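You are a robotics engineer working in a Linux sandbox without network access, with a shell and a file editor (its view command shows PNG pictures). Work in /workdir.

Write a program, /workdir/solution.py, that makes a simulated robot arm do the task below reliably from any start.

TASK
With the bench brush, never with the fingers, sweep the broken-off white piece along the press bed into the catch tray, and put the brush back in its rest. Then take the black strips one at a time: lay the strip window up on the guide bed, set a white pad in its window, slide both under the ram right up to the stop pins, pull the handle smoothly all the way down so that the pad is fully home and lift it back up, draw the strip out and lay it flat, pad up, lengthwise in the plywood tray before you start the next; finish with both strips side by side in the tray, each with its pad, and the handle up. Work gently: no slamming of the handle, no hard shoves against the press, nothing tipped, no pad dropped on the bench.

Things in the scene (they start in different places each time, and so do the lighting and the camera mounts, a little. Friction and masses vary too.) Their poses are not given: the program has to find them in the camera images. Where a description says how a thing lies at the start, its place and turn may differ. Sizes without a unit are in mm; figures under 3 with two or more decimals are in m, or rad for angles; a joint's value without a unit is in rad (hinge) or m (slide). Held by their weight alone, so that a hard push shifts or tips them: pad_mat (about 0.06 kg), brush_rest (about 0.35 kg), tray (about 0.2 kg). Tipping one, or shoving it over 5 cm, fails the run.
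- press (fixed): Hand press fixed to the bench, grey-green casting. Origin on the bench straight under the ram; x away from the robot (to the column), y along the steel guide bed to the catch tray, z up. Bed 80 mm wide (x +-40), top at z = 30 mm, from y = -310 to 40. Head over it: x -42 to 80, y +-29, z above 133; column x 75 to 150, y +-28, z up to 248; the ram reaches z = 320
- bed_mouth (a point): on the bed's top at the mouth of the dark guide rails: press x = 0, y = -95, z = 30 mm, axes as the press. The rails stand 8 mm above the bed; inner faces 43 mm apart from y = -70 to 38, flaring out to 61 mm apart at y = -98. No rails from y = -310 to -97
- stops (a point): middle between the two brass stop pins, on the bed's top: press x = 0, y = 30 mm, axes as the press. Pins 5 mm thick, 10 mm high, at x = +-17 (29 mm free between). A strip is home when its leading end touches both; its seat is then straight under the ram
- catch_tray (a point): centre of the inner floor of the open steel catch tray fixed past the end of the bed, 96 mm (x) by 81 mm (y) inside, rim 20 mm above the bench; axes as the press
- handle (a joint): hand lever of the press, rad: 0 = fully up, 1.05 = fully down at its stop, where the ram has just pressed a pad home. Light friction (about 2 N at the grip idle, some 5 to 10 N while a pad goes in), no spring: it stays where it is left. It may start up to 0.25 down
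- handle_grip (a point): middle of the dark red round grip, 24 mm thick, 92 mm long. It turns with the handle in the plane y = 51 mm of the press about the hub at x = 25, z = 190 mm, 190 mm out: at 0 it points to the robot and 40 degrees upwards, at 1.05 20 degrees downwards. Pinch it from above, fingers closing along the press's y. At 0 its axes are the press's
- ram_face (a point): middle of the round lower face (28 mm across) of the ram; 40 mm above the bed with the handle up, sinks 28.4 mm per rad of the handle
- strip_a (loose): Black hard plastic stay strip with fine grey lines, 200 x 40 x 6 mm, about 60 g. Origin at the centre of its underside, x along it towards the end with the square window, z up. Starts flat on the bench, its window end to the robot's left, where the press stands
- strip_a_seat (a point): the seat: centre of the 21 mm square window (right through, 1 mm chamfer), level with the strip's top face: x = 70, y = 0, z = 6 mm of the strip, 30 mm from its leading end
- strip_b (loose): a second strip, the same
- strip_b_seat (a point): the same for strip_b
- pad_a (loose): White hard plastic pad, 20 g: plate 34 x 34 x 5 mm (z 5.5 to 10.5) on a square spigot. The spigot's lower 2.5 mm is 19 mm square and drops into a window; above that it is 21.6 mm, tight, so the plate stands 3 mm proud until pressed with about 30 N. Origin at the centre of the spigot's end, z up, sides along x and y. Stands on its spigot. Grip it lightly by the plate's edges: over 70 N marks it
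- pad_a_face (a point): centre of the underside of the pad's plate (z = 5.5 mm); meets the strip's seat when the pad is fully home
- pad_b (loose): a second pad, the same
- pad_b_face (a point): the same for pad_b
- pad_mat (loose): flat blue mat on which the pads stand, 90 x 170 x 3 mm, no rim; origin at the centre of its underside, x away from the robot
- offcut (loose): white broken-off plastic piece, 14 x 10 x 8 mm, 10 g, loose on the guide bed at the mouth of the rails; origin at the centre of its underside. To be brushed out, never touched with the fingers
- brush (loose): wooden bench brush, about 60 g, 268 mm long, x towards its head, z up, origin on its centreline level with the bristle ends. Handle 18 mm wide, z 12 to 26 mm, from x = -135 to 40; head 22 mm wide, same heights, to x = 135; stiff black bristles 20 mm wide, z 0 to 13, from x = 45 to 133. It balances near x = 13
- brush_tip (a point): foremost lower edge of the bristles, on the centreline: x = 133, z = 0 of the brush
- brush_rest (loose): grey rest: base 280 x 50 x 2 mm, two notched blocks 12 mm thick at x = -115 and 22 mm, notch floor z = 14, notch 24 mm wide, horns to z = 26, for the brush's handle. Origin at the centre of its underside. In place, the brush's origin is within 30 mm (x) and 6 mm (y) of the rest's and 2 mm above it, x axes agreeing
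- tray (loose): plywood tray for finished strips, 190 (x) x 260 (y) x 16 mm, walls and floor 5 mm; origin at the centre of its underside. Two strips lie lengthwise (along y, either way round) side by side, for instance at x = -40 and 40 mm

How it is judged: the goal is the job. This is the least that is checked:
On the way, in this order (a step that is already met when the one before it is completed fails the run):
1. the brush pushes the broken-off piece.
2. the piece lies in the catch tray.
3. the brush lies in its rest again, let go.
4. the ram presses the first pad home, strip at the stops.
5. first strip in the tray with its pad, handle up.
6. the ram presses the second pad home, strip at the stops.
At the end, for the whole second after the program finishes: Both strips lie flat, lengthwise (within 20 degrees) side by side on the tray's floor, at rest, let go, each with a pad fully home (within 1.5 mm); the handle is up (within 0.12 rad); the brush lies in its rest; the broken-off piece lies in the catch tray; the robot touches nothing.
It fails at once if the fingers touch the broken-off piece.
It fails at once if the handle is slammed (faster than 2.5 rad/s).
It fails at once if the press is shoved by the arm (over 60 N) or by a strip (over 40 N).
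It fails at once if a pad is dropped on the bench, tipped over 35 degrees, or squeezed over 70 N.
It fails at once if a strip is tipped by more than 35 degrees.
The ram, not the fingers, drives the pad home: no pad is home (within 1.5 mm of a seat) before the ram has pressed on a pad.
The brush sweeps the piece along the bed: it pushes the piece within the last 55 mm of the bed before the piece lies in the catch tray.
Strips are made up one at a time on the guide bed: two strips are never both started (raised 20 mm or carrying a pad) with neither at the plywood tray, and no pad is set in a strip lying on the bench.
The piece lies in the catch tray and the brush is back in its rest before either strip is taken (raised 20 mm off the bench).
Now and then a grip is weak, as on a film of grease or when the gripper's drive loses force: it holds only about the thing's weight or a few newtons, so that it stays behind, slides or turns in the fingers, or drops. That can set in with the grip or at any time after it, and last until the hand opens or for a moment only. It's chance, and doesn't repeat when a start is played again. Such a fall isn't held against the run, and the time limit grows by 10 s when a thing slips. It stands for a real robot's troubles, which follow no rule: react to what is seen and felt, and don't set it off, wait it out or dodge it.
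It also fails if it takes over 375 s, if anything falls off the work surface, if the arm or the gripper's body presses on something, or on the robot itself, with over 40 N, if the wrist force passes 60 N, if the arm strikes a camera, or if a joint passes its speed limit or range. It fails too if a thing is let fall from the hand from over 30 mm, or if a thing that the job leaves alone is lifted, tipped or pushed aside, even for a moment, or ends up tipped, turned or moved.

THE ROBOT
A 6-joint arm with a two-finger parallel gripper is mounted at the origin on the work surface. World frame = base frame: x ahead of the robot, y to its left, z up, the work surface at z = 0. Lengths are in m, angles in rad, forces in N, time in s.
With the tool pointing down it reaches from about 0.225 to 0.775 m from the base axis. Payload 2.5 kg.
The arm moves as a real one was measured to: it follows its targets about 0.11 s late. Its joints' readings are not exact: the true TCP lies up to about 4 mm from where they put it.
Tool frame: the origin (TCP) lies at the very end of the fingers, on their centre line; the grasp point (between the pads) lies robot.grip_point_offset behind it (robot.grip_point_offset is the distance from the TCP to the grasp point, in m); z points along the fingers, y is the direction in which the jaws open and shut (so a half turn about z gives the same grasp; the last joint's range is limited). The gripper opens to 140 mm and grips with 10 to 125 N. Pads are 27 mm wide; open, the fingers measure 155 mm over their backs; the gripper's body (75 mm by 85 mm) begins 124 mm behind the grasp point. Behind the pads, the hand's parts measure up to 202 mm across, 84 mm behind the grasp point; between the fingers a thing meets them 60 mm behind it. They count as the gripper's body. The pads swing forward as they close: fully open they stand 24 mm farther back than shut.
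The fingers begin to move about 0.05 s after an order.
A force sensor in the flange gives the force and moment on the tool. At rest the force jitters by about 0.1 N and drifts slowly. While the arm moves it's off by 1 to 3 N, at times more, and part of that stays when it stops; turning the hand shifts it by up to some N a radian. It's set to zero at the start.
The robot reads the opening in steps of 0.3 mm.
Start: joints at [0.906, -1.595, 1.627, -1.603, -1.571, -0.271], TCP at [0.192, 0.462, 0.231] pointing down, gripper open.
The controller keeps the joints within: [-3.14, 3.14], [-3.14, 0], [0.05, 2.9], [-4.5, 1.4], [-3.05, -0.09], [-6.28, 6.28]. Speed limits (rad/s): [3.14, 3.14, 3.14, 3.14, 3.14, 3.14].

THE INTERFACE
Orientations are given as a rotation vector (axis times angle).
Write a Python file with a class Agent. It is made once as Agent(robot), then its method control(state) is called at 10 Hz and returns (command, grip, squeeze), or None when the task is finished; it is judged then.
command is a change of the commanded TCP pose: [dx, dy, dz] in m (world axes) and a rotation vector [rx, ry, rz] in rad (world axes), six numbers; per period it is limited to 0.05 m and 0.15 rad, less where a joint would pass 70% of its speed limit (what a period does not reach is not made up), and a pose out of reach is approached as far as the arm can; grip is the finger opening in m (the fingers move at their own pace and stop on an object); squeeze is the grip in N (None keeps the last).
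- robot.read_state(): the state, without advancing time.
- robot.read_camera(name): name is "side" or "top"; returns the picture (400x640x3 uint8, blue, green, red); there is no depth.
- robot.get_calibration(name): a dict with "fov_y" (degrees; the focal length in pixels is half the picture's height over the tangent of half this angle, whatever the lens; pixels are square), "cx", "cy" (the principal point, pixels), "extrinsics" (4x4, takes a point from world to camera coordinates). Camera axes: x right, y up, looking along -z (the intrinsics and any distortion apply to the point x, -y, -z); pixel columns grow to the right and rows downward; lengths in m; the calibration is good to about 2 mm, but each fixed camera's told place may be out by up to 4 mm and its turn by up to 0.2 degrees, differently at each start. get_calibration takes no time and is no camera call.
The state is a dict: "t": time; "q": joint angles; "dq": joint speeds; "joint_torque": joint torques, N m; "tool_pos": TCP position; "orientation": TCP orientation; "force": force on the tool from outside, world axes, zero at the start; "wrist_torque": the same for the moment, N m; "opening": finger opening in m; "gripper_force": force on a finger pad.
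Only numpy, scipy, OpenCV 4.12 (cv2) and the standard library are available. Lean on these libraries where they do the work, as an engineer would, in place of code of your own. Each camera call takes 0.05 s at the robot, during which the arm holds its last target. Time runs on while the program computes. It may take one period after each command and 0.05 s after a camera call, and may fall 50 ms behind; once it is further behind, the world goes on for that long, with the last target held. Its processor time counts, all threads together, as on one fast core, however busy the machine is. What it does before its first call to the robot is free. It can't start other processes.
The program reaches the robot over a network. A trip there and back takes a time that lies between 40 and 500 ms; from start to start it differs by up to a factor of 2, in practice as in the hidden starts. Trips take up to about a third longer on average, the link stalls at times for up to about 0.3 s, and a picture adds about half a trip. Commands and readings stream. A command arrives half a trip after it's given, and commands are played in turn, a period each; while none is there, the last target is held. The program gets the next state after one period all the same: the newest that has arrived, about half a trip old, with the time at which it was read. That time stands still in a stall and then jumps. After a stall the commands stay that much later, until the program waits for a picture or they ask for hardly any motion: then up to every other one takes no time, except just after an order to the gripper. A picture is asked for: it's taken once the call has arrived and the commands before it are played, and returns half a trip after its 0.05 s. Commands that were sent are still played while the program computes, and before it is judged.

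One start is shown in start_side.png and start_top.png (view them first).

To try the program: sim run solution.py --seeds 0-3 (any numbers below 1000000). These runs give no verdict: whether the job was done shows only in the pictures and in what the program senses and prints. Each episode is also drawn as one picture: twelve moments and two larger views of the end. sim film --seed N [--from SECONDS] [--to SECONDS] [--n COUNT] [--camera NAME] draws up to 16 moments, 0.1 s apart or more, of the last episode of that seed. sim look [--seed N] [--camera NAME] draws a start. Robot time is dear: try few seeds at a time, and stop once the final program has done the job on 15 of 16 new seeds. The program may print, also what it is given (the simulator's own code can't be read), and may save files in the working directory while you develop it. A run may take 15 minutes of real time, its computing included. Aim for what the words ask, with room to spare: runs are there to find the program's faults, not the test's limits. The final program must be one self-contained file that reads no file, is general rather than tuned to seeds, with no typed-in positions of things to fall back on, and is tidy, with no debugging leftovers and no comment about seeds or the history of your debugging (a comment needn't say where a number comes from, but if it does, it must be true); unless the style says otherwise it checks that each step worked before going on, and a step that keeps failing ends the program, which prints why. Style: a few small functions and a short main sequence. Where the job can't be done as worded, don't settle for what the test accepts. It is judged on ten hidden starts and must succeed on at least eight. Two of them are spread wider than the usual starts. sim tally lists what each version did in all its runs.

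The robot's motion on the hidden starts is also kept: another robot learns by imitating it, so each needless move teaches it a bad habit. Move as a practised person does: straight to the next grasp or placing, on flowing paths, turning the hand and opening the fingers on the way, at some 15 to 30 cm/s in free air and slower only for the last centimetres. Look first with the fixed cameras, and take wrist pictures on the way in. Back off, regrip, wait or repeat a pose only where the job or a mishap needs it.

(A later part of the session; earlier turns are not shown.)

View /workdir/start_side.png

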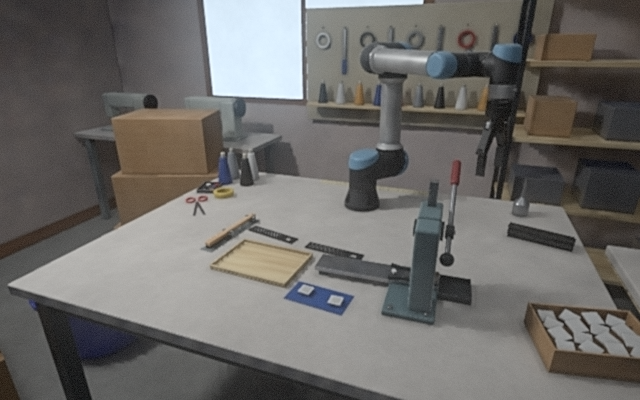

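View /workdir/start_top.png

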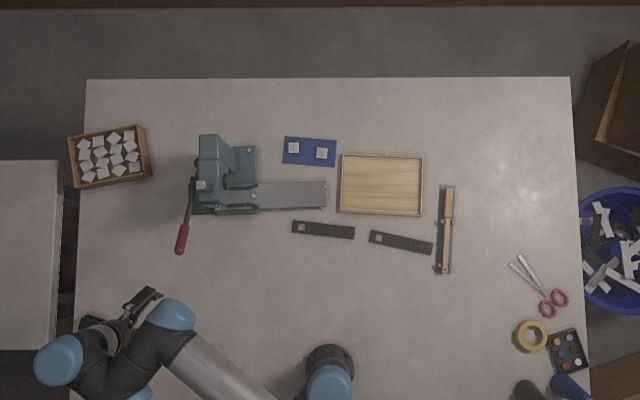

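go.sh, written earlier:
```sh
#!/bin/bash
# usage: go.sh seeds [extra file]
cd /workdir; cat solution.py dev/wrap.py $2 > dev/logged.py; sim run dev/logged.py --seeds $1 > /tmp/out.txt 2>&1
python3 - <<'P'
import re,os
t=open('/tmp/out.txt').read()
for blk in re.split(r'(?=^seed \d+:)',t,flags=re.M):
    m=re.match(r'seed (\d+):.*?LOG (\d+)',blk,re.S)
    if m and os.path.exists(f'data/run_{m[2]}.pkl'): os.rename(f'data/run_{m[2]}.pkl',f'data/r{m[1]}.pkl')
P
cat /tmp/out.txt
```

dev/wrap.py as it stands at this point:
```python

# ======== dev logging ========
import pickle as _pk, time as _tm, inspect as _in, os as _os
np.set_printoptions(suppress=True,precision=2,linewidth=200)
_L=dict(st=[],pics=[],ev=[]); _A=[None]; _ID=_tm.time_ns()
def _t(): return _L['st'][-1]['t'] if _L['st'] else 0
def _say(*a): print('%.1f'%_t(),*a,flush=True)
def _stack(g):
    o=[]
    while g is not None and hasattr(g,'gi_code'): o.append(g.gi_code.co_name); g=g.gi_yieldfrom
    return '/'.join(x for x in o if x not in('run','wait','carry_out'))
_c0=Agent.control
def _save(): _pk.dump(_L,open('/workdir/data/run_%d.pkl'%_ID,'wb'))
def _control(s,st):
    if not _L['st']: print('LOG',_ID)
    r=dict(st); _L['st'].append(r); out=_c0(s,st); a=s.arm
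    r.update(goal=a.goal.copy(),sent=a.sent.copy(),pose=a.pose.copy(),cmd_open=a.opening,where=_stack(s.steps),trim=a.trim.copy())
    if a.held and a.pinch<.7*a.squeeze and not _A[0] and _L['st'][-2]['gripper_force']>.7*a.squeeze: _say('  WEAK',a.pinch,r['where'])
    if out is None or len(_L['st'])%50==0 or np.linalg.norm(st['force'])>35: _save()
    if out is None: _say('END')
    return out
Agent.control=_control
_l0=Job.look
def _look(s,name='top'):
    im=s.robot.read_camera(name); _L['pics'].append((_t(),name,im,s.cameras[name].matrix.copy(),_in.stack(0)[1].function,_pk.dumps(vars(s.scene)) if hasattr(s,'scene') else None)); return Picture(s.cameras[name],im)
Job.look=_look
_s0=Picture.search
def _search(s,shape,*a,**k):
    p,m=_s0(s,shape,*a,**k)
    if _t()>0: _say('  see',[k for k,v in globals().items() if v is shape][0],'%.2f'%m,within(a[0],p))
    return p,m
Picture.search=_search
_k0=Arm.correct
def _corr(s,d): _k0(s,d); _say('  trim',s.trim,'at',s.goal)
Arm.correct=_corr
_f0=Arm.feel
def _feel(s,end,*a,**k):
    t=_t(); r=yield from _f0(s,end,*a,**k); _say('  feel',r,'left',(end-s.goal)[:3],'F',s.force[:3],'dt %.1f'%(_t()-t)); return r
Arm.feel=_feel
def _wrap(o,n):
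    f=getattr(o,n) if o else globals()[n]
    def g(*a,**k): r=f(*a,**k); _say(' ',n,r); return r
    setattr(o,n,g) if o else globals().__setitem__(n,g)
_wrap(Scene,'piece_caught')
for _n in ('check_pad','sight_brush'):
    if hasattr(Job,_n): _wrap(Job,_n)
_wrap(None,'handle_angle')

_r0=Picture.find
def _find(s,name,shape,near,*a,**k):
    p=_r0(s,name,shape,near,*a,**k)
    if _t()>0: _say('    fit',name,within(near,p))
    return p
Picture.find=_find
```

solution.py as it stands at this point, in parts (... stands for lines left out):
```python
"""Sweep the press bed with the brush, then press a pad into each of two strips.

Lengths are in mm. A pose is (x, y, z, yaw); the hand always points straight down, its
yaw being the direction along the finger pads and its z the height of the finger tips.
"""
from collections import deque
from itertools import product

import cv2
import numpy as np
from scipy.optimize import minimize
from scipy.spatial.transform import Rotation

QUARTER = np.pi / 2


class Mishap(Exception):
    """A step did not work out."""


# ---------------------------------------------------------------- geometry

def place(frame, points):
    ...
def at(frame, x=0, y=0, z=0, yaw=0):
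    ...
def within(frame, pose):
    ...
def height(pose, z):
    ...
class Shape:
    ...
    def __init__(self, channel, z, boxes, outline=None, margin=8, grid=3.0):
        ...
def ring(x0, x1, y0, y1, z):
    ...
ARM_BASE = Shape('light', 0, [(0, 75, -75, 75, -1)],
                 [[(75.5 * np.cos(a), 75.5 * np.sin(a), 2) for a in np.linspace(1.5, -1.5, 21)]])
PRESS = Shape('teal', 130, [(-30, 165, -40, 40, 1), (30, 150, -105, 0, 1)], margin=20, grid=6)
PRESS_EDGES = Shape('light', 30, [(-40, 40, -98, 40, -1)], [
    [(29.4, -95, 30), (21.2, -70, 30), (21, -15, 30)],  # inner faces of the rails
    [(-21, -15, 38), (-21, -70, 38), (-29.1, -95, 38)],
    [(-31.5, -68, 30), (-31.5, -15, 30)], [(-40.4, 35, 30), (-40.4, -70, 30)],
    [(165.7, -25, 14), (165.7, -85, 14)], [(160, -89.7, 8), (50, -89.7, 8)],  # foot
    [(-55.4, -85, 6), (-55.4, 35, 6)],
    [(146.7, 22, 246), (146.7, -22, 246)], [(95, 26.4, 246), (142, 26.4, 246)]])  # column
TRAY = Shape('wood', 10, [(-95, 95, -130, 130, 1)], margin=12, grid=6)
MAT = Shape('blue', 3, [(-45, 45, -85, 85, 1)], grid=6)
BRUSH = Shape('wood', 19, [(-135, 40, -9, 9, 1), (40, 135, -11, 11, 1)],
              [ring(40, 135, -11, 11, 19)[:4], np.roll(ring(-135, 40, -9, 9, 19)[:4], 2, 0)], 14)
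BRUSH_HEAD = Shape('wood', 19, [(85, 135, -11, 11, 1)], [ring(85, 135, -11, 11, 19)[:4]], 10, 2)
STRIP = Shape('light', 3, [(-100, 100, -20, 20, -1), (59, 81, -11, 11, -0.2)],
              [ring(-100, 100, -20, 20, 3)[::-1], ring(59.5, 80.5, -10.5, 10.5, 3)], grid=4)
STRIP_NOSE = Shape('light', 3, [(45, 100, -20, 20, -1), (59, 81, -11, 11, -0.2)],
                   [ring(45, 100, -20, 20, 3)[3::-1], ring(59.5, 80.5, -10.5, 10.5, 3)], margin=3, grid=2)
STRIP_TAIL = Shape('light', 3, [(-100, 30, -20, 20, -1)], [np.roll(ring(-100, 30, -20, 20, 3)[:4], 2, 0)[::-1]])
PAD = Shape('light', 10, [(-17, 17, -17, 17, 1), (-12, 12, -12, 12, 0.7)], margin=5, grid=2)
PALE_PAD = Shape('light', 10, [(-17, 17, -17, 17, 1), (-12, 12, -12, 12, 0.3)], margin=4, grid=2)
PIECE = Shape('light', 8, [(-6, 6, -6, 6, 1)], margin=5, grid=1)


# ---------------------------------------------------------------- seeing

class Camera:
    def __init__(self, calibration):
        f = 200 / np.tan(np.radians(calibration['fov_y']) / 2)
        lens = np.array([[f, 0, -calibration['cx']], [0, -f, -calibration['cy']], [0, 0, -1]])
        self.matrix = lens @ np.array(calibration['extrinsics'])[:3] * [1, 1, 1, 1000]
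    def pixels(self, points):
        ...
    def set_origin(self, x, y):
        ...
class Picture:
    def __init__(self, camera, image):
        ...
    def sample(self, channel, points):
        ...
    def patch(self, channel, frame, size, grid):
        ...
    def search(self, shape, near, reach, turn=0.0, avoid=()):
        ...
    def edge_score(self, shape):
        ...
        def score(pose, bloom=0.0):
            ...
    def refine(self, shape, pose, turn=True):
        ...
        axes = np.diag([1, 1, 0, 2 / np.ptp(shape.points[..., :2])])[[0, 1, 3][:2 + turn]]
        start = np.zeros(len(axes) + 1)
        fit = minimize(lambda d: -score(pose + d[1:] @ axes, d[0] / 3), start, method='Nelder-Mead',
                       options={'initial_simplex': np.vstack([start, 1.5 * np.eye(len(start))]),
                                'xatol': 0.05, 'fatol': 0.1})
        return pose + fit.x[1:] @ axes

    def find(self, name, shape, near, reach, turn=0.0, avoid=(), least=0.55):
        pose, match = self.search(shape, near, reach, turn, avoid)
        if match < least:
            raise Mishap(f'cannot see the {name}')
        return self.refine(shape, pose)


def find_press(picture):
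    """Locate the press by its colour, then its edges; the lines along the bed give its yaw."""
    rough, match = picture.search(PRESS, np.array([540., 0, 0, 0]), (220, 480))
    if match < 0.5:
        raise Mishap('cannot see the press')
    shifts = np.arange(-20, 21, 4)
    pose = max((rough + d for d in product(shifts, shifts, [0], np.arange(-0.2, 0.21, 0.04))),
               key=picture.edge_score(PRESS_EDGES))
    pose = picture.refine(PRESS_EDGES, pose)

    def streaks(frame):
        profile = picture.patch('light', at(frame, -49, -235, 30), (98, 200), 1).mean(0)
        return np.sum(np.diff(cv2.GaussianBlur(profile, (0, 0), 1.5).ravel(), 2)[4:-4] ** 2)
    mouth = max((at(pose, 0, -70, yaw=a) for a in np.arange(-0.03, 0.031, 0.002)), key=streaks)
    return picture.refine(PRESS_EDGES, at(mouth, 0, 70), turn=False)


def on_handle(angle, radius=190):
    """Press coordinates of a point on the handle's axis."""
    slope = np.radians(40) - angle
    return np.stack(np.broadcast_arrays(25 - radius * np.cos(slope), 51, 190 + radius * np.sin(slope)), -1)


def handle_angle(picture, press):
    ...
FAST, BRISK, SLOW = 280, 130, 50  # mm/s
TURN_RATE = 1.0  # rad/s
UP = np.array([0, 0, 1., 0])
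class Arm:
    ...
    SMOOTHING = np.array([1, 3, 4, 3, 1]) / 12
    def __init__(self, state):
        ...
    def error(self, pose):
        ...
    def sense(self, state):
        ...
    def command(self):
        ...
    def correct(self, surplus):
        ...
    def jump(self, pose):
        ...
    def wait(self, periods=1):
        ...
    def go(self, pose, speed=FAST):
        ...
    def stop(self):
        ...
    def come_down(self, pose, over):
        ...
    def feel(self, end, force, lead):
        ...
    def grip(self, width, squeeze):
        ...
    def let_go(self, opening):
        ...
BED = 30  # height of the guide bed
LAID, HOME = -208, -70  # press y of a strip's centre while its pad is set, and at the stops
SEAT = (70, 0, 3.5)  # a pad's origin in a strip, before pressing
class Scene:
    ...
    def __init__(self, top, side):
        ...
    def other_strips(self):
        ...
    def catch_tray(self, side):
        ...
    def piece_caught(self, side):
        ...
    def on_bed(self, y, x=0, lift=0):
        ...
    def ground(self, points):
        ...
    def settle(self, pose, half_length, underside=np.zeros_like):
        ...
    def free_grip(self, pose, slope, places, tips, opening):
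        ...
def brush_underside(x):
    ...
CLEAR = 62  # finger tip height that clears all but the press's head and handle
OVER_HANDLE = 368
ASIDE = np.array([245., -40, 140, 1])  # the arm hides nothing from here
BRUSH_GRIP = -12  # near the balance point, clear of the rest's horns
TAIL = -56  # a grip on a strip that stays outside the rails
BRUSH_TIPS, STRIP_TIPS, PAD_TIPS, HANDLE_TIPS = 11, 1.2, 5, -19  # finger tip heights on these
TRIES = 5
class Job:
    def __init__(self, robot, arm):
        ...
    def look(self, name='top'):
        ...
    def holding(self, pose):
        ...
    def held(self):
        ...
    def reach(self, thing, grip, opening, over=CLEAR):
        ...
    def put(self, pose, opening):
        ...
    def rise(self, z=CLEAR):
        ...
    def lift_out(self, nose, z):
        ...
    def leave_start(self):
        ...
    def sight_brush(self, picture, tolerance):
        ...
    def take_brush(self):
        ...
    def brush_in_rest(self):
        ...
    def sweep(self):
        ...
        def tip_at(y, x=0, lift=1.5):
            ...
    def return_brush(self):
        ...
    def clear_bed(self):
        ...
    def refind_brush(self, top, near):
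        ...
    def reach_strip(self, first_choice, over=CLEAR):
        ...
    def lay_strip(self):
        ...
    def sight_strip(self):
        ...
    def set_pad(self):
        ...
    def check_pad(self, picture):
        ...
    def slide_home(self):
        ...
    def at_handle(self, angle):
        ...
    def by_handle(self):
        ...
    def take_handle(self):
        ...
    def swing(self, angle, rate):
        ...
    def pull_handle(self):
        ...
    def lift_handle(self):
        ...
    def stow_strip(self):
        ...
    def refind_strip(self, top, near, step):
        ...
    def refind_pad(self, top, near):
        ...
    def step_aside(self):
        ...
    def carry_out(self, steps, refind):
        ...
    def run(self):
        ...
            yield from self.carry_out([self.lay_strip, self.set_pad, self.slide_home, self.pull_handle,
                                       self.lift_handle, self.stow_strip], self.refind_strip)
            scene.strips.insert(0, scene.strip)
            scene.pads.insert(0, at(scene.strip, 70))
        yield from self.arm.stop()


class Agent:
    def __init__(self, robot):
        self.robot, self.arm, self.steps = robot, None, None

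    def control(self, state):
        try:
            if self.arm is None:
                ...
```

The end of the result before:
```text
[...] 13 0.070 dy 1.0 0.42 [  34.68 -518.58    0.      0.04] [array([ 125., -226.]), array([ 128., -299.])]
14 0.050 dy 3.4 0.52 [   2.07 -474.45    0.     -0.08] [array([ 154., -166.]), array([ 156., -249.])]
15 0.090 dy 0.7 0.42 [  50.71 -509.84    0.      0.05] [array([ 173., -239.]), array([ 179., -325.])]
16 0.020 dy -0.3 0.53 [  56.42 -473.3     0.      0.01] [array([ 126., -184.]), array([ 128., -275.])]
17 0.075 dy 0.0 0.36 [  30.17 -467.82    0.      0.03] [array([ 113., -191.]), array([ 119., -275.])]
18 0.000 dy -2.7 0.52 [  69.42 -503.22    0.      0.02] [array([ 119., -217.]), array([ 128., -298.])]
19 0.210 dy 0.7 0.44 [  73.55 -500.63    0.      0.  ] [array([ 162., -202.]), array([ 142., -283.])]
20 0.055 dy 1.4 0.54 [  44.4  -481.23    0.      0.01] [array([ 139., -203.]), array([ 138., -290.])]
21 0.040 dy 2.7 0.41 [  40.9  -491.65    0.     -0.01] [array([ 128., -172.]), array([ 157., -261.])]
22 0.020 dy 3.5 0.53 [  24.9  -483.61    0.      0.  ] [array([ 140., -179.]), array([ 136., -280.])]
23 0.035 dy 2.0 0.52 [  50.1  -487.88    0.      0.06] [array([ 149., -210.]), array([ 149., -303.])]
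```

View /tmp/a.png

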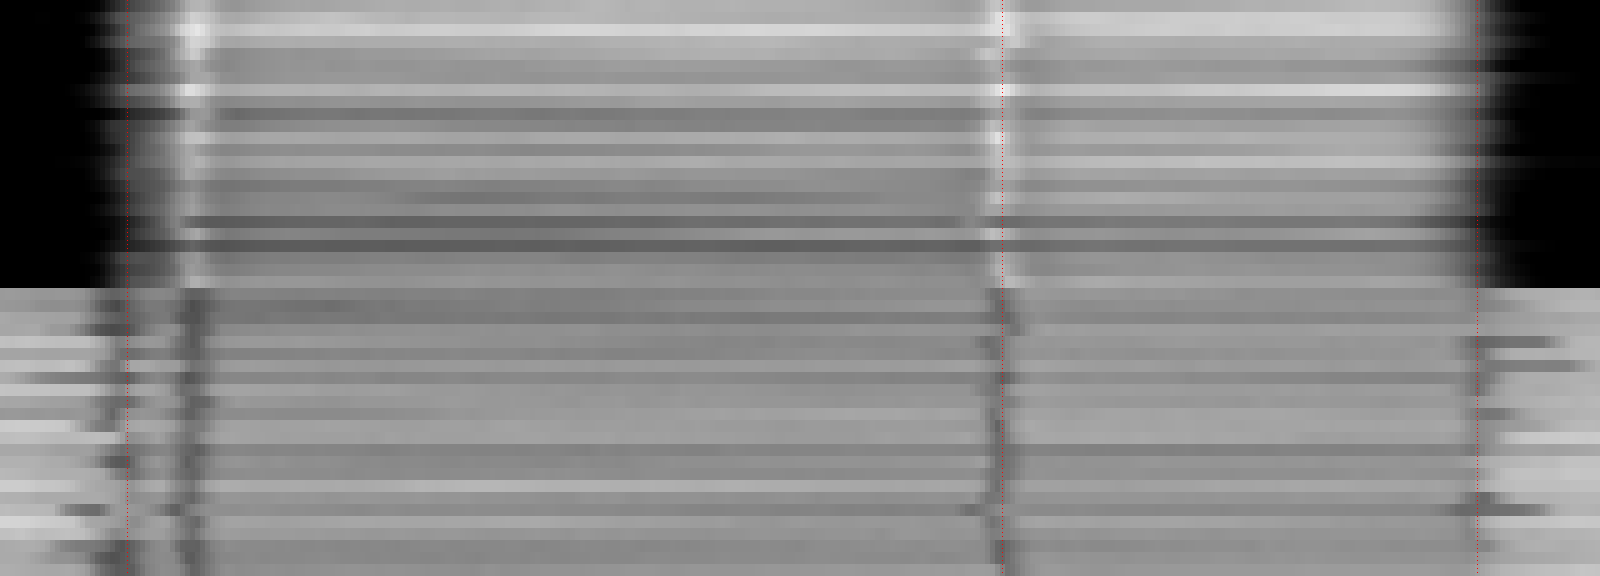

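```bash
cd /workdir; python3 - <<'E'
s=open('solution.py').read()
a=s.index("BRUSH = Shape(");b=s.index("# ---------------------------------------------------------------- seeing")
s=s[:a]+'''REST = Shape('light', 2, [(-140, 140, -25, 25, -1)], grid=4)
BRUSH = Shape('wood', 19, [(-131, 40, -9, 9, 1), (40, 132, -11, 11, 1)], margin=14,
              outline=[ring(40, 132, -11, 11, 19)[:4], np.roll(ring(-131, 40, -9, 9, 19)[:4], 2, 0)])
BRUSH_HEAD = Shape('wood', 19, [(85, 132, -11, 11, 1)], [ring(85, 132, -11, 11, 19)[:4]], 10, 2)
WINDOW = ring(59.5, 80.5, -10.5, 10.5, 3)
STRIP = Shape('light', 3, [(-100, 100, -20, 20, -1), (59, 81, -11, 11, -0.2)],
              [ring(-100, 100, -20, 20, 3)[::-1], WINDOW], grid=4)
STRIP_NOSE = Shape('light', 3, [(45, 100, -20, 20, -1), (59, 81, -11, 11, -0.2)],
                   [ring(45, 100, -20, 20, 3)[3::-1], WINDOW], margin=3, grid=2)
PADDED_STRIP = Shape('light', 3, [(-100, 100, -20, 20, -1), (53, 87, -17, 17, 0.4)],
                     [ring(-100, 100, -20, 20, 3)[::-1]], grid=4)
PAD = Shape('light', 10, [(-17, 17, -17, 17, 1), (-12, 12, -12, 12, 0.7)], margin=5, grid=2)
PAD_ON_GREY = Shape('light', 10, [(-17, 17, -17, 17, 1), (-12, 12, -12, 12, 0.3)], margin=4, grid=2)
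PIECE = Shape('light', 8, [(-6, 6, -6, 6, 1)], margin=5, grid=1)


'''+s[b:]
a=s.index("    def find(self");b=s.index("def find_press")
s=s[:a]+'''    def find(self, name, shape, near, reach, turn=0.0, avoid=(), least=0.5):
        pose, match = self.search(shape, near, reach, turn, avoid)
        if match < least:
            raise Mishap(f'cannot see the {name}')
        return self.refine(shape, pose)

    def find_fallen(self, name, shapes, near, reach, turn, avoid=()):
        """Find a thing that may have several looks: (shape, pose)."""
        shape = max(shapes, key=lambda shape: self.search(shape, near, reach, turn, avoid)[1])
        pose = self.find(name, shape, near, reach, turn, avoid, least=0.35)
        return shape, max((at(pose, x) for x in range(-30, 31)), key=self.edge_score(shape))

    def follow(self, shape, pose):
        """The pose of a thing that may have been nudged; unchanged if it is not in plain view."""
        found, match = self.search(shape, pose, (40, 40), 0.2)
        return self.refine(shape, found) if match > 0.75 else pose


'''+s[b:]
a=s.index("def on_handle")
s=s[:a]+'''def on_handle(angle, radius=190, aside=0):
    """Press coordinates of a point on the handle's axis."""
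    slope = np.radians(40) - angle
    x, z = 25 - radius * np.cos(slope), 190 + radius * np.sin(slope)
    return np.stack(np.broadcast_arrays(x, 51 + aside, z), -1)


def find_handle(picture, press):
    """The handle's angle, and how far to the side of its place it appears."""
    angles, radii, sides = np.arange(-0.04, 1.1, 0.005), np.arange(126, 255, 2), np.arange(-22, 23)
    red = picture.sample('red', place(press, on_handle(angles[:, None], radii)))
    fit = red @ np.where(abs(radii - 190) < 46, 1, -1) / 45
    if fit.max() < 0.1:
        raise Mishap('cannot see the handle')
    angle = angles[fit.argmax()]
    across = picture.sample('red', place(press, on_handle(angle, radii[17:48], sides[:, None]))).mean(1)
    return max(angle, 0), np.average(sides, weights=np.maximum(across - across.max() / 3, 0))


# ---------------------------------------------------------------- the scene

BED = 30  # height of the guide bed
LAID, HOME = -208, -70  # press y of a strip's centre while its pad is set, and at the stops
SEAT = (70, 0, 3.5)  # a pad's origin in a strip, before pressing


class Scene:
    """Where things are. The strip and pad in work are kept apart from the lists of the others."""

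    def __init__(self, top, side):
        shifts = range(-9, 10, 3)
        origin = max(np.array(list(product(shifts, shifts, [0.], [0]))), key=top.edge_score(ARM_BASE))
        top.camera.set_origin(*top.refine(ARM_BASE, origin, turn=False)[:2])
        bench, reach = np.array([500., 0, 0, 0]), (280, 520)
        self.press = find_press(top)
        self.handle, self.handle_aside = find_handle(top, self.press)
        self.piece = top.search(PIECE, at(self.press, 0, -75, BED), (10, 32))[0]
        self.tray = top.find('tray', TRAY, bench, reach, 0.4)
        self.mat = top.find('mat', MAT, bench, reach, 0.6, least=0.45)
        self.brush = top.find('brush', BRUSH, bench + 2 * UP, reach, 0.6)
        self.rest = self.brush  # the brush's pose when it lies in the rest
        self.slope = 0  # of the brush or strip in work, after a fall
        self.strip, self.pad, self.strips, self.pads = None, None, [], []
        for _ in range(2):
            self.strips.append(top.find('strips', STRIP, at(bench, -80, yaw=QUARTER), (200, 450), 0.9,
                                        self.along_other_strips()))
            self.pads.append(top.find('pads', PAD, at(self.mat, z=3), (45, 85), 0.8, self.pads))
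        self.strips.sort(key=lambda pose: pose[1])
        self.pads.sort(key=lambda pose: pose[1])
        shift = side.search(PAD, self.pads[0], (20, 14))[0] - self.pads[0]
        side.camera.set_origin(*shift[:2])
        self.empty_catch_tray = self.catch_tray(side)

    def along_other_strips(self):
        return [at(strip, x) for strip in self.strips for x in range(-120, 121, 40)]

    def catch_tray(self, side):
        return side.patch('light', at(self.press, -44, 42, 8), (44, 40), 2)

    def piece_caught(self, side):
        """Has something white appeared on the catch tray's floor?"""
        return cv2.GaussianBlur(self.catch_tray(side) - self.empty_catch_tray, (0, 0), 1.5).max() > 0.12

    def brush_in_rest(self):
        x, y, _, yaw = within(self.rest, self.brush)
        return abs(x) < 10 and abs(y) < 4.5 and abs(yaw) < 0.04

    def on_bed(self, y, x=0, lift=0):
        """Pose of a brush or strip that points along the bed, its origin at press (x, y)."""
        return at(self.press, x, y, BED + lift, QUARTER)

    def ground(self, points):
        """Height of whatever lies under the points, the thing in work aside."""
        blocks = [(self.mat, -45, 45, -85, 85, 3), (self.rest, -140, 140, -25, 25, 2),
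                  (self.tray, -95, 95, -130, 130, 16), (self.tray, -90, 90, -125, 125, 5),
                  (self.press, -55, 165, -90, 40, 14), (self.press, -40, 40, -310, 40, BED),
                  (self.press, 22, 38, -98, 38, 38), (self.press, -38, -22, -98, 38, 38)]
        blocks += [(self.rest, x - 6, x + 6, -y, y, z) for x in (-115, 22) for y, z in ((22, 26), (12, 14))]
        blocks += [(strip, -100, 100, -20, 20, strip[2] + 6) for strip in self.strips]
        blocks += [(pad, -17, 17, -17, 17, pad[2] + 10.5) for pad in self.pads]
        level = np.zeros(points.shape[:-1])
        for frame, x0, x1, y0, y1, z in blocks:
            x, y, _ = place(frame * (0, 0, 0, -1), points - frame[:3]).T
            level[(x0 < x) & (x < x1) & (y0 < y) & (y < y1)] = z
        return level

    def settle(self, pose, x, underside=0):
        """Lower a long thing, its underside given at x, on to supports either side of its balance."""
        lift = self.ground(place(pose, np.outer(x, (1, 0, 0)))) - underside
        back, front = x < 12, x > 12
        slopes = (lift[front] - lift[back, None]) / (x[front] - x[back, None])
        middles = lift[back, None] + slopes * (12 - x[back, None])
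        i = (middles - 1e-6 * abs(slopes)).argmax()
        self.slope = slopes.flat[i]
        return height(pose, middles.flat[i] - 12 * self.slope)

    def settle_brush(self, pose):
        x = np.arange(-133, 135, 4.)
        return self.settle(pose, x, np.where(x < 45, 12, 0))

    def free_grip(self, pose, places, tips, opening):
        """The first of the places along a thing with room for the open fingers beside it."""
        for margin, along in product((4, 1), places):
            grip = at(pose, along, 0, tips + self.slope * along)
            beside = np.linspace(opening / 2 - 1, opening / 2 + 7.5 + margin, 5)
            fingers = list(product(np.linspace(-14 - margin, 14 + margin, 9), [*beside, *-beside], [0]))
            if self.ground(place(grip, fingers)).max() < grip[2]:
                return grip
        raise Mishap('there is no room for the fingers')

    def refind_others(self, top):
        self.tray = top.follow(TRAY, self.tray)
        self.strips = [top.follow(STRIP, strip) if strip[2] == 0 else strip for strip in self.strips]
        self.pads = [top.follow(PAD, pad) for pad in self.pads]

    def refind_brush(self, top, near):
        _, brush = top.find_fallen('brush', [BRUSH], height(near, 15), (200, 200), 0.9)
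        if np.linalg.norm(brush[:2] - self.rest[:2]) > 60:
            self.rest = height(top.follow(REST, height(self.rest, 0)), 2)
        self.brush = top.refine(BRUSH, top.shifted(brush, self.settle_brush(brush)[2]))
        if self.brush_in_rest():
            self.brush[2], self.slope = self.rest[2], 0

    def refind_strip(self, top, near):
        shape, strip = top.find_fallen('strip', [STRIP, PADDED_STRIP], height(near, 15), (150, 150), 0.7,
                                       self.along_other_strips())
        level = self.settle(strip, np.arange(-98, 100, 4.))[2]
        self.strip = top.refine(shape, top.shifted(strip, level))

    def refind_pad(self, top, near):
        shape, pad = top.find_fallen('pad', [PAD, PAD_ON_GREY], height(near, 20), (130, 130), 0.8, self.pads)
        x, y = within(self.strip, pad)[:2]
        on_strip = abs(x) < 105 and abs(y) < 25
        level = self.strip[2] + 4.5 if on_strip else self.ground(pad[None, :3])[0]
        self.pad = top.refine(shape, top.shifted(pad, level))

    def strip_laid(self):
        x, y, _, yaw = within(self.on_bed(LAID), self.strip)
        return abs(x) < 15 and abs(y) < 8 and abs(yaw) < 0.08

    def pad_seated(self):
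        x, y, _, yaw = within(at(self.strip, *SEAT), self.pad)
        return max(abs(x), abs(y)) < 2 and abs(np.sin(2 * yaw)) < 0.35


# ---------------------------------------------------------------- moving

FAST, BRISK, SLOW = 280, 130, 50  # mm/s
TURN_RATE = 1.0  # rad/s


class Arm:
    """Streams a smoothed path to the robot. Its moves are generators that yield once a period."""

    SMOOTHING = np.array([1, 3, 4, 3, 1]) / 12

    def __init__(self, state):
        self.trim = np.zeros(4)
        self.forces = deque(maxlen=12)
        self.sense(state)
        self.goal, self.sent = self.pose, self.reading
        self.recent = deque(5 * [self.sent], 5)
        self.opening, self.squeeze = self.gap, 20
        self.width = 0  # of what is held

    def error(self, pose):
        """What the arm reads more than its true pose. The height was calibrated on the bench."""
        return self.trim + UP * (-2.75 - 0.0047 * (np.hypot(*pose[:2]) - 400))

    def sense(self, state):
        along = Rotation.from_rotvec(state['orientation']).apply([1, 0, 0])
        self.reading = np.append(1000 * state['tool_pos'], np.arctan2(along[1], along[0]))
        self.pose = self.reading - self.error(self.reading)
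        self.force = np.append(state['force'], 0)
        self.forces.append(self.force)
        self.gap, self.pinch = 1000 * state['opening'], state['gripper_force']

    def command(self):
        self.recent.append(self.goal + self.error(self.goal))
        target = self.SMOOTHING @ self.recent
        step, self.sent = target - self.sent, target
        return [*step[:3] / 1000, 0, 0, step[3]], self.opening / 1000, self.squeeze

    def weak(self):
        return self.pinch < 0.7 * self.squeeze

    def correct(self, surplus):
        """Take note that the hand is really this much further on than believed."""
        self.trim = self.trim - surplus
        self.goal, self.pose = self.goal + surplus, self.pose + surplus

    def jump(self, pose):
        """Make for a nearby pose without smoothing."""
        self.goal = pose
        self.recent.extend(5 * [pose + self.error(pose)])

    def wait(self, periods=1):
        for _ in range(periods):
            yield
            if self.gap < self.width - 4:
                self.width = 0
                raise Mishap('it slipped out of the fingers')

    def go(self, pose, speed=FAST):
        way = pose - self.goal
        seconds = max(np.linalg.norm(way[:3]) / speed, abs(way[3]) / TURN_RATE)
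        for self.goal in np.linspace(self.goal, pose, int(10 * seconds + 0.7) + 1)[1:]:
            yield from self.wait()
        self.goal = pose

    def stop(self):
        """Let the smoothed path run out."""
        yield from self.wait(5)

    def rise(self, z, speed=BRISK):
        yield from self.go(height(self.goal, max(z, self.goal[2])), speed)

    def come_down(self, pose, over):
        """Travel to the height over above a pose, then sink, slowing for the last centimetre."""
        yield from self.go(height(pose, over))
        speed = np.clip(3.3 * (over - pose[2]), 30, FAST)
        if speed > SLOW:
            yield from self.go(pose + 10 * UP, speed)
        yield from self.go(pose, min(speed, SLOW))

    def feel(self, end, force, lead):
        """Creep on to end, only lead ahead of the hand, which bounds the force. True on contact."""
        start, zero, ahead = self.goal, np.median(self.forces, 0), lead
        length = np.linalg.norm((end - start)[:3])
        way = np.append((end - start)[:3] / length, 0)
        for period in range(150):
            done = (self.pose - start) @ way
            if period > 3 and done > -4 and (zero - self.force) @ way > force:
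                self.jump(start + done * way)
                return True
            if period > 3 and done > length - 0.3:
                return False
            ahead = np.clip(done + lead, ahead, length)
            self.goal = start + ahead * way
            if period > 3:
                self.jump(self.goal)
            yield from self.wait()
        raise Mishap('the arm does not follow')

    def grip(self, width, squeeze):
        """Come to rest and close the fingers on a thing of the given width."""
        yield from self.wait(3)
        self.squeeze = squeeze
        for self.opening in np.linspace(self.opening, width - 4, 5)[1:]:
            yield
        self.opening = 0
        for _ in range(12):
            yield
            if not self.weak() or self.gap < width - 4:
                break
        if abs(self.gap - width) > 4:
            raise Mishap(f'the fingers closed to {self.gap:.0f} mm, not {width} mm')
        self.width = width

    def let_go(self, opening):
        self.width, self.opening = 0, opening
        yield from self.wait(2)


# ---------------------------------------------------------------- the job

CLEAR = 62  # finger tip height that clears all but the press's head and handle
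OVER_HANDLE = 368
ASIDE = np.array([245., -40, 140, 1])  # from here the arm hides nothing from the top camera
BRUSH_GRIP = -12  # near the balance point, clear of the rest's horns
TAIL = -56  # a grip on a strip that stays outside the rails
BRUSH_TIPS, STRIP_TIPS, PAD_TIPS, HANDLE_TIPS = 11, 1.2, 5, -19  # finger tip heights on these
TRIES = 5


class Job:
    """The steps of the job. Each is a generator that raises Mishap if its check fails."""

    def __init__(self, robot, arm):
        self.robot, self.arm = robot, arm
        self.cameras = {name: Camera(robot.get_calibration(name)) for name in ('top', 'side')}
        self.scene = Scene(self.look(), self.look('side'))
        self.grip = np.zeros(4)  # the hand's pose in the frame of the thing it holds
        self.slot = None  # where in the tray the strip in work goes
        self.swept = self.strip_seen = self.pad_felt = False

    def look(self, name='top'):
        return Picture(self.cameras[name], self.robot.read_camera(name))

    def holding(self, pose):
        """The hand pose that puts the held thing at a pose."""
        return at(pose, *self.grip)

    def held(self):
        """Where the held thing is."""
        return at(self.arm.goal, *-self.grip)

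    def reach(self, thing, grip, opening, over):
        self.arm.opening = opening
        self.grip = within(thing, grip) * (1, 0, 1, 0)
        yield from self.arm.come_down(grip, max(over, grip[2] + 22))

    def lift_out(self, nose, z):
        """Lift the held brush or strip to z, first drawing its nose out from under the ram."""
        arm, z = self.arm, z + abs(self.scene.slope) * nose + self.grip[2]
        x, y = within(self.scene.press, at(self.held(), nose))[:2]
        if abs(x) < 30 and y > -30:
            yield from arm.go(at(arm.goal, -30 - y, 0, 1), 160)
            yield from arm.go(height(at(arm.goal, -80), z), 200)
        yield from arm.rise(z)

    def put(self, pose, opening):
        yield from self.arm.come_down(self.holding(pose), self.arm.goal[2])
        yield from self.arm.stop()
        yield from self.arm.let_go(opening)
        self.scene.slope = 0

    # ---- brush

    def leave_start(self):
        """Head for the brush, swinging round the end of the handle if that is in the way."""
        arm, scene = self.arm, self.scene
        arm.opening = 40
        bend = at(scene.press, on_handle(scene.handle, 250)[0] - 85, 20)
        way = height(scene.brush, CLEAR) - arm.goal
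        abreast = arm.goal + way * np.clip((bend[1] - arm.goal[1]) / way[1], 0, 1)
        if abreast[0] > bend[0]:
            yield from arm.go(np.append(bend[0], abreast[1:]))

    def take_brush(self):
        scene = self.scene
        in_rest = scene.brush_in_rest()
        opening, places = (40, [BRUSH_GRIP]) if in_rest else (54, range(BRUSH_GRIP - 12, -85, -10))
        grip = scene.free_grip(scene.brush, places, BRUSH_TIPS, opening)
        yield from self.reach(scene.brush, grip, opening, max(CLEAR, grip[2] + 40))
        yield from self.arm.grip(18, 20)
        yield from self.lift_out(135, BED + 16)

    def sight_brush(self, picture, tolerance, firm=True):
        """See that the head is where the hand should hold it, or else lay the brush down."""
        head, match = picture.search(BRUSH_HEAD, self.held(), (20, 20))
        along, aside = within(at(self.held(), 110), at(picture.refine(BRUSH_HEAD, head), 110))[:2]
        if match < 0.45 or abs(aside) > tolerance or firm and self.arm.weak():
            yield from self.put(self.scene.settle_brush(self.held()) + 3 * UP, 40)
            raise Mishap('the brush is slipping in the fingers')
        return along, aside

    def sweep(self):
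        arm, scene = self.arm, self.scene

        def tip_at(y, x=0, lift=1.5):
            return self.holding(scene.on_bed(y - 133, x, lift))
        aim = np.clip(within(scene.press, scene.piece)[0], -7, 7)
        yield from arm.stop()
        yield from self.sight_brush(self.look(), 6)
        yield from arm.go(tip_at(-175, aim, 16))
        yield from arm.stop()
        along, aside = yield from self.sight_brush(self.look(), 8, firm=False)
        arm.correct(at(arm.goal, 0, aside) - arm.goal)
        if abs(along) > 5:
            self.grip[0] -= along
        yield from arm.go(tip_at(-125, aim), BRISK)
        for y, x in ((-70, aim), (-5, 0), (49, 0)):
            yield from arm.go(tip_at(y, x), 80)
        yield from arm.wait(2)
        yield from self.lift_out(135, BED + 16)
        yield from arm.stop()
        side = self.look('side')
        self.swept = scene.piece_caught(side)
        yield from self.sight_brush(side, 16)

    def return_brush(self):
        scene = self.scene
        yield from self.put(scene.rest + (0.5 + 45 * abs(scene.slope)) * UP, 40)
        head = self.look().find('brush in its rest', BRUSH_HEAD, scene.rest, (24, 14), least=0.45)
        along, aside = within(at(scene.rest, 110), at(head, 110))[:2]
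        if abs(along) > 10 or abs(aside) > 5:
            raise Mishap('the brush is not in its rest')
        scene.brush = scene.rest
        yield from self.arm.rise(CLEAR)

    def clear_bed(self):
        if not self.scene.brush_in_rest():
            yield from self.take_brush()
            yield from self.return_brush()
        if not self.swept:
            yield from self.take_brush()
            yield from self.sweep()
            yield from self.return_brush()
        if not self.swept:
            raise Mishap('the piece is not in the catch tray')

    # ---- strip and pad

    def reach_strip(self, choice, over=CLEAR):
        places = sorted(range(-80, 33, 8), key=lambda x: abs(x - choice))
        grip = self.scene.free_grip(self.scene.strip, places, STRIP_TIPS, 54)
        yield from self.reach(self.scene.strip, grip, 54, over)

    def lay_strip(self):
        yield from self.reach_strip(0)
        yield from self.arm.grip(40, 25)
        yield from self.lift_out(100, BED + 17)
        yield from self.put(self.scene.on_bed(LAID, lift=0.3), 54)
        self.scene.strip, self.strip_seen = self.scene.on_bed(LAID), False
        yield from self.arm.rise(BED + 22)

    def sight_strip(self):
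        """Measure the window of the strip just laid, unless the wrist hides it."""
        scene, top = self.scene, self.look()
        seen, match = top.search(STRIP_NOSE, scene.strip, (8, 8))
        if match > 0.68:
            seen = top.refine(STRIP_NOSE, seen, turn=False)
            self.arm.correct(at(seen, 0, within(scene.strip, seen)[1]) - seen)
            scene.strip = seen

    def set_pad(self):
        arm, scene = self.arm, self.scene
        scene.pad[3] = (scene.pad[3] - QUARTER / 2) % QUARTER + QUARTER / 2
        yield from self.reach(scene.pad, scene.pad + PAD_TIPS * UP, 50, BED + 22)
        yield from arm.grip(34, 15)
        if not self.strip_seen:
            self.sight_strip()
        seat = self.holding(at(scene.strip, *SEAT))
        yield from arm.rise(seat[2] + 14)
        yield from arm.come_down(seat + 4.3 * UP, arm.goal[2])
        self.pad_felt = yield from arm.feel(seat - UP, 4, 1.5)
        if arm.goal[2] > seat[2] + 1.3:
            raise Mishap('the pad did not drop into the window')
        yield from arm.let_go(54)
        yield from arm.rise(BED + 24)

    def check_pad(self, tolerance):
        seat = at(self.scene.strip, *SEAT)
        pad = self.look().find('pad on the strip', PAD, seat, (14, 14))
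        if np.linalg.norm(pad - seat) > tolerance + abs(pad[3] - seat[3]):
            raise Mishap('the pad is not where it should be')

    def slide_home(self):
        arm, scene = self.arm, self.scene
        yield from self.reach_strip(TAIL, BED + 24)
        yield from arm.grip(40, 14)
        if not self.pad_felt:
            self.check_pad(3)
        for y, speed in ((HOME - 20, 110), (HOME - 4.5, SLOW)):
            if within(scene.press, self.held())[1] < y:
                yield from arm.go(self.holding(scene.on_bed(y)), speed)
        touched = yield from arm.feel(self.holding(scene.on_bed(HOME + 7)), 5, 3)
        scene.strip = self.held()
        if not touched or within(scene.press, scene.strip)[1] < HOME - 4:
            raise Mishap('the strip is not at the stops')
        yield from arm.let_go(54)
        yield from arm.rise(CLEAR)

    def stow_strip(self):
        arm, scene = self.arm, self.scene
        in_press = within(scene.press, scene.strip)[1] > -150
        yield from self.reach_strip(TAIL if in_press else 16)
        yield from arm.grip(40, 30)
        if in_press:
            top = self.look()
            scene.handle, _ = find_handle(top, scene.press)
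            scene.tray = top.follow(TRAY, scene.tray)
            if scene.handle > HANDLE_UP:
                raise Mishap('the handle is not up')
        yield from self.lift_out(100, BED + 13)
        scene.strip = at(scene.tray, self.slot, 0, 5, QUARTER)
        yield from self.put(scene.strip + 0.7 * UP, 54)
        self.check_pad(9)
        yield from arm.rise(CLEAR)

    # ---- handle

    def at_handle(self, angle):
        return at(self.scene.press, *on_handle(angle, aside=self.scene.handle_aside)) + HANDLE_TIPS * UP

    def way_to_handle(self):
        return [at(self.scene.press, -125, -85, 300, 0.3), at(self.scene.press, -130, -10, OVER_HANDLE)]

    def take_handle(self):
        self.arm.opening = 54
        for pose in self.way_to_handle():
            yield from self.arm.go(pose)
        yield from self.arm.come_down(self.at_handle(self.scene.handle), OVER_HANDLE)
        yield from self.arm.grip(24, 18)

    def swing(self, angle, rate):
        """Take the handle along its arc, giving way to any sideways force."""
        arm, scene = self.arm, self.scene
        periods = int(10 * abs(angle - scene.handle) / rate) + 1
        for scene.handle in np.linspace(scene.handle, angle, periods + 1)[1:]:
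            scene.handle_aside += 0.008 * arm.force[1]
            arm.goal = self.at_handle(scene.handle)
            yield from arm.wait()

    def pull_handle(self):
        yield from self.take_handle()
        for angle, rate in ((0.86, 0.7), (1.005, 0.3)):
            if self.scene.handle < angle:
                yield from self.swing(angle, rate)
        if not (yield from self.arm.feel(self.at_handle(1.09), 14, 3)):
            raise Mishap('the handle did not reach its stop')

    def lift_handle(self):
        arm = self.arm
        if not arm.width:
            yield from self.take_handle()
        yield from self.swing(0.02, 0.7)
        yield from arm.stop()
        yield from arm.let_go(54)
        yield from arm.rise(OVER_HANDLE, 200)
        for pose in self.way_to_handle()[::-1]:
            yield from arm.go(pose)

    # ---- sequence

    def step_aside(self):
        """Let go and take the arm out of the picture."""
        arm = self.arm
        arm.jump(arm.sent - arm.error(arm.sent))
        yield from arm.let_go(54)
        yield from arm.rise(OVER_HANDLE if arm.goal[2] > 90 else 90, 200)
        yield from arm.go(height(ASIDE, max(arm.goal[2], ASIDE[2])))
        yield from arm.stop()

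    def take_stock(self, step, near):
        """Look where things are after a mishap at near; returns the step to go on with."""
        scene, top = self.scene, self.look()
        scene.refind_others(top)
        scene.handle, _ = find_handle(top, scene.press)
        if step == self.clear_bed:
            scene.refind_brush(top, near)
        if step in (self.clear_bed, self.pull_handle, self.lift_handle):
            return step
        if step == self.stow_strip and scene.handle > HANDLE_UP:
            return self.lift_handle
        scene.refind_strip(top, scene.strip if step == self.set_pad else near)
        self.strip_seen = True
        if step == self.lay_strip:
            return self.set_pad if scene.strip_laid() else step
        if step == self.stow_strip or within(scene.press, scene.strip)[1] > LAID + 50:
            return step
        scene.refind_pad(top, near if step == self.set_pad else at(scene.strip, *SEAT))
        self.pad_felt = scene.pad_seated()
        return self.slide_home if self.pad_felt else self.set_pad

    def carry_out(self, *steps):
        """Do the steps in turn; after a mishap, take stock and go on from how things are."""
        i, mishaps = 0, Counter()
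        while i < len(steps):
            try:
                yield from steps[i]()
                i += 1
            except Mishap as mishap:
                print(f'{steps[i].__name__}: {mishap}')
                mishaps[i] += 1
                if mishaps[i] == TRIES:
                    raise
                near = at(self.arm.pose, *-self.grip)
                yield from self.step_aside()
                i = steps.index(self.take_stock(steps[i], near))

    def run(self):
        scene = self.scene
        yield from self.leave_start()
        yield from self.carry_out(self.clear_bed)
        for self.slot in (40, -40):
            scene.strip, scene.pad = scene.strips.pop(0), scene.pads.pop(0)
            yield from self.carry_out(self.lay_strip, self.set_pad, self.slide_home,
                                      self.pull_handle, self.lift_handle, self.stow_strip)
            scene.strips.append(scene.strip)
            scene.pads.append(at(scene.strip, 70))
        yield from self.arm.stop()


'''+s[s.index("class Agent:"):]
s=s.replace("from collections import deque","from collections import Counter, deque").replace("QUARTER = np.pi / 2\n","QUARTER = np.pi / 2\nUP = np.array([0, 0, 1., 0])\n").replace("TRIES = 5","HANDLE_UP = 0.08  # rad\nTRIES = 5")
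s=s.replace("    def follow(self",'''    def shifted(self, pose, z):
        """The pose at height z that lies on the same line of sight."""
        eye = np.linalg.solve(self.camera.matrix[:, :3], -self.camera.matrix[:, 3])
        return pose + np.append(eye - pose[:3], 0) * (z - pose[2]) / (eye[2] - pose[2])

    def follow(self''')
s=s.replace("if np.linalg.norm(pad - seat) > tolerance + abs(pad[3] - seat[3]):","if np.linalg.norm((pad - seat)[:2]) > tolerance:")
open('solution.py','w').write(s)
w=open('dev/wrap.py').read()
w=w.replace("a.held and","a.width and").replace("('check_pad','sight_brush')","()").replace("_wrap(None,'handle_angle')","_wrap(None,'find_handle')").replace("_wrap(Scene,'piece_caught')","""_pc=Scene.piece_caught
def _pcw(s,side):
    d=cv2.GaussianBlur(s.catch_tray(side) - s.empty_catch_tray, (0, 0), 1.5); j,i=np.unravel_index(d.argmax(),d.shape); _say('  piece %.2f'%d.max(),-44+2*i,42+2*j); return _pc(s,side)
Scene.piece_caught=_pcw""")
w=w[:w.index("_r0=Picture.find")]
a=w.index("_s0=Picture.search");b=w.index("_k0=Arm.correct")
w=w[:a]+'''_s0=Picture.search; _last=[None,None]
def _search(s,shape,*a,**k):
    p,m=_s0(s,shape,*a,**k); _last[:]=a[0],m
    if _t()>0 and m<.7: _say('  low',[k for k,v in globals().items() if v is shape][0],'%.2f'%m)
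    return p,m
Picture.search=_search
_r0=Picture.refine
def _refine(s,shape,*a,**k):
    p=_r0(s,shape,*a,**k); n=[k for k,v in globals().items() if v is shape][0]; x=110*(n=='BRUSH_HEAD')
    if _t()>0: _say('  fit',n,'%.2f'%_last[1],within(at(_last[0],x),at(p,x)))
    return p
Picture.refine=_refine
'''+w[b:]
w=w.replace("_say('END')","_say('END','trim',a.trim,'aside %.1f'%s.steps.gi_frame.f_locals['scene'].handle_aside if s.steps.gi_frame else '')")
open('dev/wrap.py','w').write(w)
E
dev/go.sh 0-2; dev/go.sh 4
```

```text
seed 0: stopped at 54.17 s: the arm or the gripper's body pressed on something with over 40 N (gripper body on press_c4) (54.17 s, 0.59 s of it while the program computed)
  peaks (forces smoothed over 0.04 s; joint_speed as a share of its limit): {'wrist_N': 58.43, 'joint_speed': 0.39}
  printed:
    LOG 1799216278994161183
    0.0   find_handle (np.float64(0.07999999999999993), np.float64(3.627896397234275))
    7.0   fit BRUSH_HEAD 0.76 [-4.23  0.03  0.   -0.01]
    9.4   fit BRUSH_HEAD 0.80 [-3.73 -0.41  0.    0.02]
    9.4   trim [-0.41  0.02  0.    0.  ] at [ 483.37 -141.05   57.      1.53]
    14.1   piece 1.01 -8 48
    14.1   low BRUSH_HEAD 0.63
    14.1   fit BRUSH_HEAD 0.63 [-4.22 -8.87  0.    0.02]
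    17.3   fit BRUSH_HEAD 0.70 [-5.45 -1.36  0.    0.01]
    25.6   fit STRIP_NOSE 0.82 [ 0.42 -0.    0.    0.  ]
    25.6   trim [-0.41  0.02  0.    0.  ] at [648.11 -80.73   8.     1.54]
    29.3   feel True left [ 0.    0.   -0.99] F [-3.9   0.28  4.41] dt 1.8
    34.4   feel True left [0.22 5.1  0.  ] F [-2.36 -6.67  0.73] dt 1.5
    41.8   feel True left [ 2.59 -0.11 -7.13] F [-10.21  -4.7   16.08] dt 1.7
    47.7   find_handle (np.float64(0.024999999999999974), np.float64(3.4300120768729814))
    47.7   fit TRAY 0.95 [-0.53 -0.89  0.    0.  ]
    51.0   fit PAD 0.92 [ 0.51  1.21  0.   -0.02]
seed 1: ran (85.19 s, 0.55 s of it while the program computed)
  peaks (forces smoothed over 0.04 s; joint_speed as a share of its limit): {'wrist_N': 28.58, 'joint_speed': 0.36}
  printed:
    LOG 1799216278996892653
    0.0   find_handle (np.float64(0.22499999999999984), np.float64(0.26908774109930705))
    6.4   fit BRUSH_HEAD 0.79 [0.63 2.06 0.   0.01]
    8.7   fit BRUSH_HEAD 0.77 [-0.31  0.12  0.    0.02]
    8.7   trim [0.12 0.   0.   0.  ] at [532.24  33.8   57.     1.6 ]
    13.2   piece 0.40 -6 50
    13.2   fit BRUSH_HEAD 0.71 [-2.93 -2.33  0.   -0.12]
    16.3   fit BRUSH_HEAD 0.74 [2.39 4.62 0.   0.03]
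    25.4   fit STRIP_NOSE 0.83 [-0.08 -0.03  0.    0.  ]
    25.4   trim [0.09 0.   0.   0.  ] at [712.04 -48.75   8.     2.1 ]
    29.2   feel True left [ 0.    0.   -0.82] F [-1.85  2.22  8.04] dt 1.7
    34.0   feel True left [-0.19  5.48  0.  ] F [ 1.08 -8.78  2.61] dt 1.3
    41.2   feel True left [ 2.11  0.07 -5.79] F [-20.93  -7.05  20.1 ] dt 1.8
    47.0   find_handle (np.float64(0.034999999999999955), np.float64(1.1741383583722256))
    47.0   fit TRAY 0.96 [ 0.88 -0.56  0.   -0.01]
    50.3   fit PAD 0.90 [0.24 1.33 0.   0.01]
    58.0   fit STRIP_NOSE 0.83 [-0.34 -0.06  0.    0.  ]
    58.0   trim [0.03 0.   0.   0.  ] at [714.81  40.3    8.     1.28]
    61.4   feel True left [ 0.    0.   -0.78] F [-2.84  0.78  7.89] dt 1.5
    66.1   feel True left [-0.2   5.83  0.  ] F [ 0.48 -7.89  2.88] dt 1.2
    73.5   feel True left [ 1.3   0.04 -3.58] F [-25.02  -5.22  16.21] dt 1.9
    79.3   find_handle (np.float64(0.01999999999999997), np.float64(0.7389132001820099))
    82.6   fit PAD 0.91 [ 0.41  1.31  0.   -0.01]
    83.7 END trim [0.03 0.   0.   0.  ] 
seed 2: ran (94.7 s, 0.65 s of it while the program computed)
  peaks (forces smoothed over 0.04 s; joint_speed as a share of its limit): {'wrist_N': 31.56, 'joint_speed': 0.37}
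  printed:
    LOG 1799216278998505842
    0.0   find_handle (np.float64(0.1649999999999999), np.float64(3.420149474869561))
    6.8   fit BRUSH_HEAD 0.77 [-3.31  1.75  0.    0.01]
    9.2   fit BRUSH_HEAD 0.75 [-0.51 -0.89  0.    0.01]
    9.2   trim [-0.88  0.03  0.    0.  ] at [496.37 -42.12  57.     1.53]
    13.8   piece 1.10 -8 42
    13.8   low BRUSH_HEAD 0.53
    13.8   fit BRUSH_HEAD 0.53 [-1.12  1.87  0.    0.04]
    17.0   low BRUSH_HEAD 0.69
    17.0   fit BRUSH_HEAD 0.69 [-6.45 -0.93  0.    0.  ]
    21.0   WEAK 8.474125117063522 lay_strip/lift_out/rise/go
    lay_strip: it slipped out of the fingers
    23.3   fit TRAY 0.95 [-0.04 -0.29  0.   -0.01]
    23.3   fit STRIP 0.92 [ 0.41  0.01  0.   -0.  ]
    23.3   fit PAD 0.94 [0.2  0.15 0.   0.01]
    23.3   find_handle (np.float64(0.1649999999999999), np.float64(3.4277398719679733))
    23.3   fit STRIP 0.97 [ 2.52  0.22  0.   -0.  ]
    23.3   fit STRIP 0.97 [ -0.14  -0.2  -15.    -0.  ]
    31.6   fit STRIP_NOSE 0.79 [ 1.03 -0.22  0.    0.  ]
    31.6   trim [-1.11  0.04  0.    0.  ] at [709.81  18.44   8.     1.3 ]
    35.5   feel True left [ 0.    0.   -0.89] F [-1.84  0.08  4.59] dt 1.8
    40.9   feel True left [0.21 5.85 0.  ] F [ -1.73 -10.39   2.44] dt 1.7
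    48.7   feel True left [ 1.83 -0.07 -5.02] F [-18.1   -9.25  18.41] dt 2.2
    54.6   find_handle (np.float64(0.029999999999999964), np.float64(3.4366240415027502))
    54.6   fit TRAY 0.95 [-0.78 -4.09  0.   -0.  ]
    57.9   fit PAD 0.89 [ 0.11  0.02  0.   -0.  ]
    66.3   fit STRIP_NOSE 0.79 [-0.54  0.03  0.    0.  ]
    66.3   trim [-1.08  0.04  0.    0.  ] at [706.37 100.18   8.     1.51]
    69.8   feel True left [ 0.    0.   -0.94] F [-1.45 -0.13  3.21] dt 1.7
    74.8   feel True left [0.21 5.83 0.  ] F [-1.26 -6.17  2.31] dt 1.4
    82.6   feel True left [ 1.4  -0.05 -3.85] F [-19.76  -5.08  15.79] dt 2.3
    88.5   find_handle (np.float64(0.024999999999999974), np.float64(3.5710636002046825))
    91.9   fit PAD 0.90 [ 0.04 -0.13  0.   -0.03]
    93.2 END trim [-1.08  0.04  0.    0.  ] 
seed 0 drawn, picture: /workdir/pics/film_43_0.png
seed 1 drawn, picture: /workdir/pics/film_43_1.png
seed 2 drawn, picture: /workdir/pics/film_43_2.png
3 run
seed 4: ran (84.29 s, 0.6 s of it while the program computed)
  peaks (forces smoothed over 0.04 s; joint_speed as a share of its limit): {'wrist_N': 28.41, 'joint_speed': 0.36}
  printed:
    LOG 1799216371903590985
    0.0   find_handle (np.float64(0.18999999999999986), np.float64(2.6641044639740046))
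    6.9   fit BRUSH_HEAD 0.79 [-3.84  0.62  0.    0.01]
    9.2   fit BRUSH_HEAD 0.81 [-3.23  0.32  0.    0.01]
    9.2   trim [ 0.32 -0.01  0.    0.  ] at [541.28 -80.71  57.     1.53]
    13.7   piece 0.39 -8 48
    13.7   low BRUSH_HEAD 0.69
    13.7   fit BRUSH_HEAD 0.69 [-4.41 -4.13  0.    0.01]
    16.8   fit BRUSH_HEAD 0.75 [-3.11 -0.97  0.   -0.03]
    24.6   fit STRIP_NOSE 0.82 [-0.68 -0.12  0.    0.  ]
    24.6   trim [ 0.2  -0.01  0.    0.  ] at [703.93 -25.58   8.     1.62]
    27.8   feel True left [ 0.    0.   -0.89] F [-0.73 -0.42  4.93] dt 1.5
    32.7   feel True left [0.21 5.05 0.  ] F [ -0.37 -10.44   1.1 ] dt 1.4
    39.8   feel True left [ 3.28 -0.14 -9.  ] F [-11.23  -0.92  19.73] dt 1.5
    45.8   find_handle (np.float64(0.034999999999999955), np.float64(2.8021881242821656))
    45.8   fit TRAY 0.94 [-4.9  -2.08  0.    0.01]
    49.1   fit PAD 0.94 [ 0.13  1.8   0.   -0.02]
    56.8   fit STRIP_NOSE 0.78 [-0.47 -0.52  0.    0.  ]
    56.8   trim [-0.32  0.01  0.    0.  ] at [693.43  59.27   8.     1.46]
    60.1   feel True left [ 0.    0.   -0.84] F [-1.57 -0.42  6.48] dt 1.6
    65.0   feel True left [0.21 4.96 0.  ] F [  0.2  -11.03   1.79] dt 1.4
    72.3   feel True left [ 2.6  -0.11 -7.15] F [-12.65  -2.91  15.39] dt 1.9
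    78.3   find_handle (np.float64(0.024999999999999974), np.float64(2.6757618512306762))
    78.3   low TRAY 0.69
    78.8   WEAK 3.8974736630916595 stow_strip/lift_out/go
    81.6   fit PAD 0.96 [ 2.07  1.6   0.   -0.02]
    82.8 END trim [-0.32  0.01  0.    0.  ] 
seed 4 drawn, picture: /workdir/pics/film_44_4.png
1 run
```

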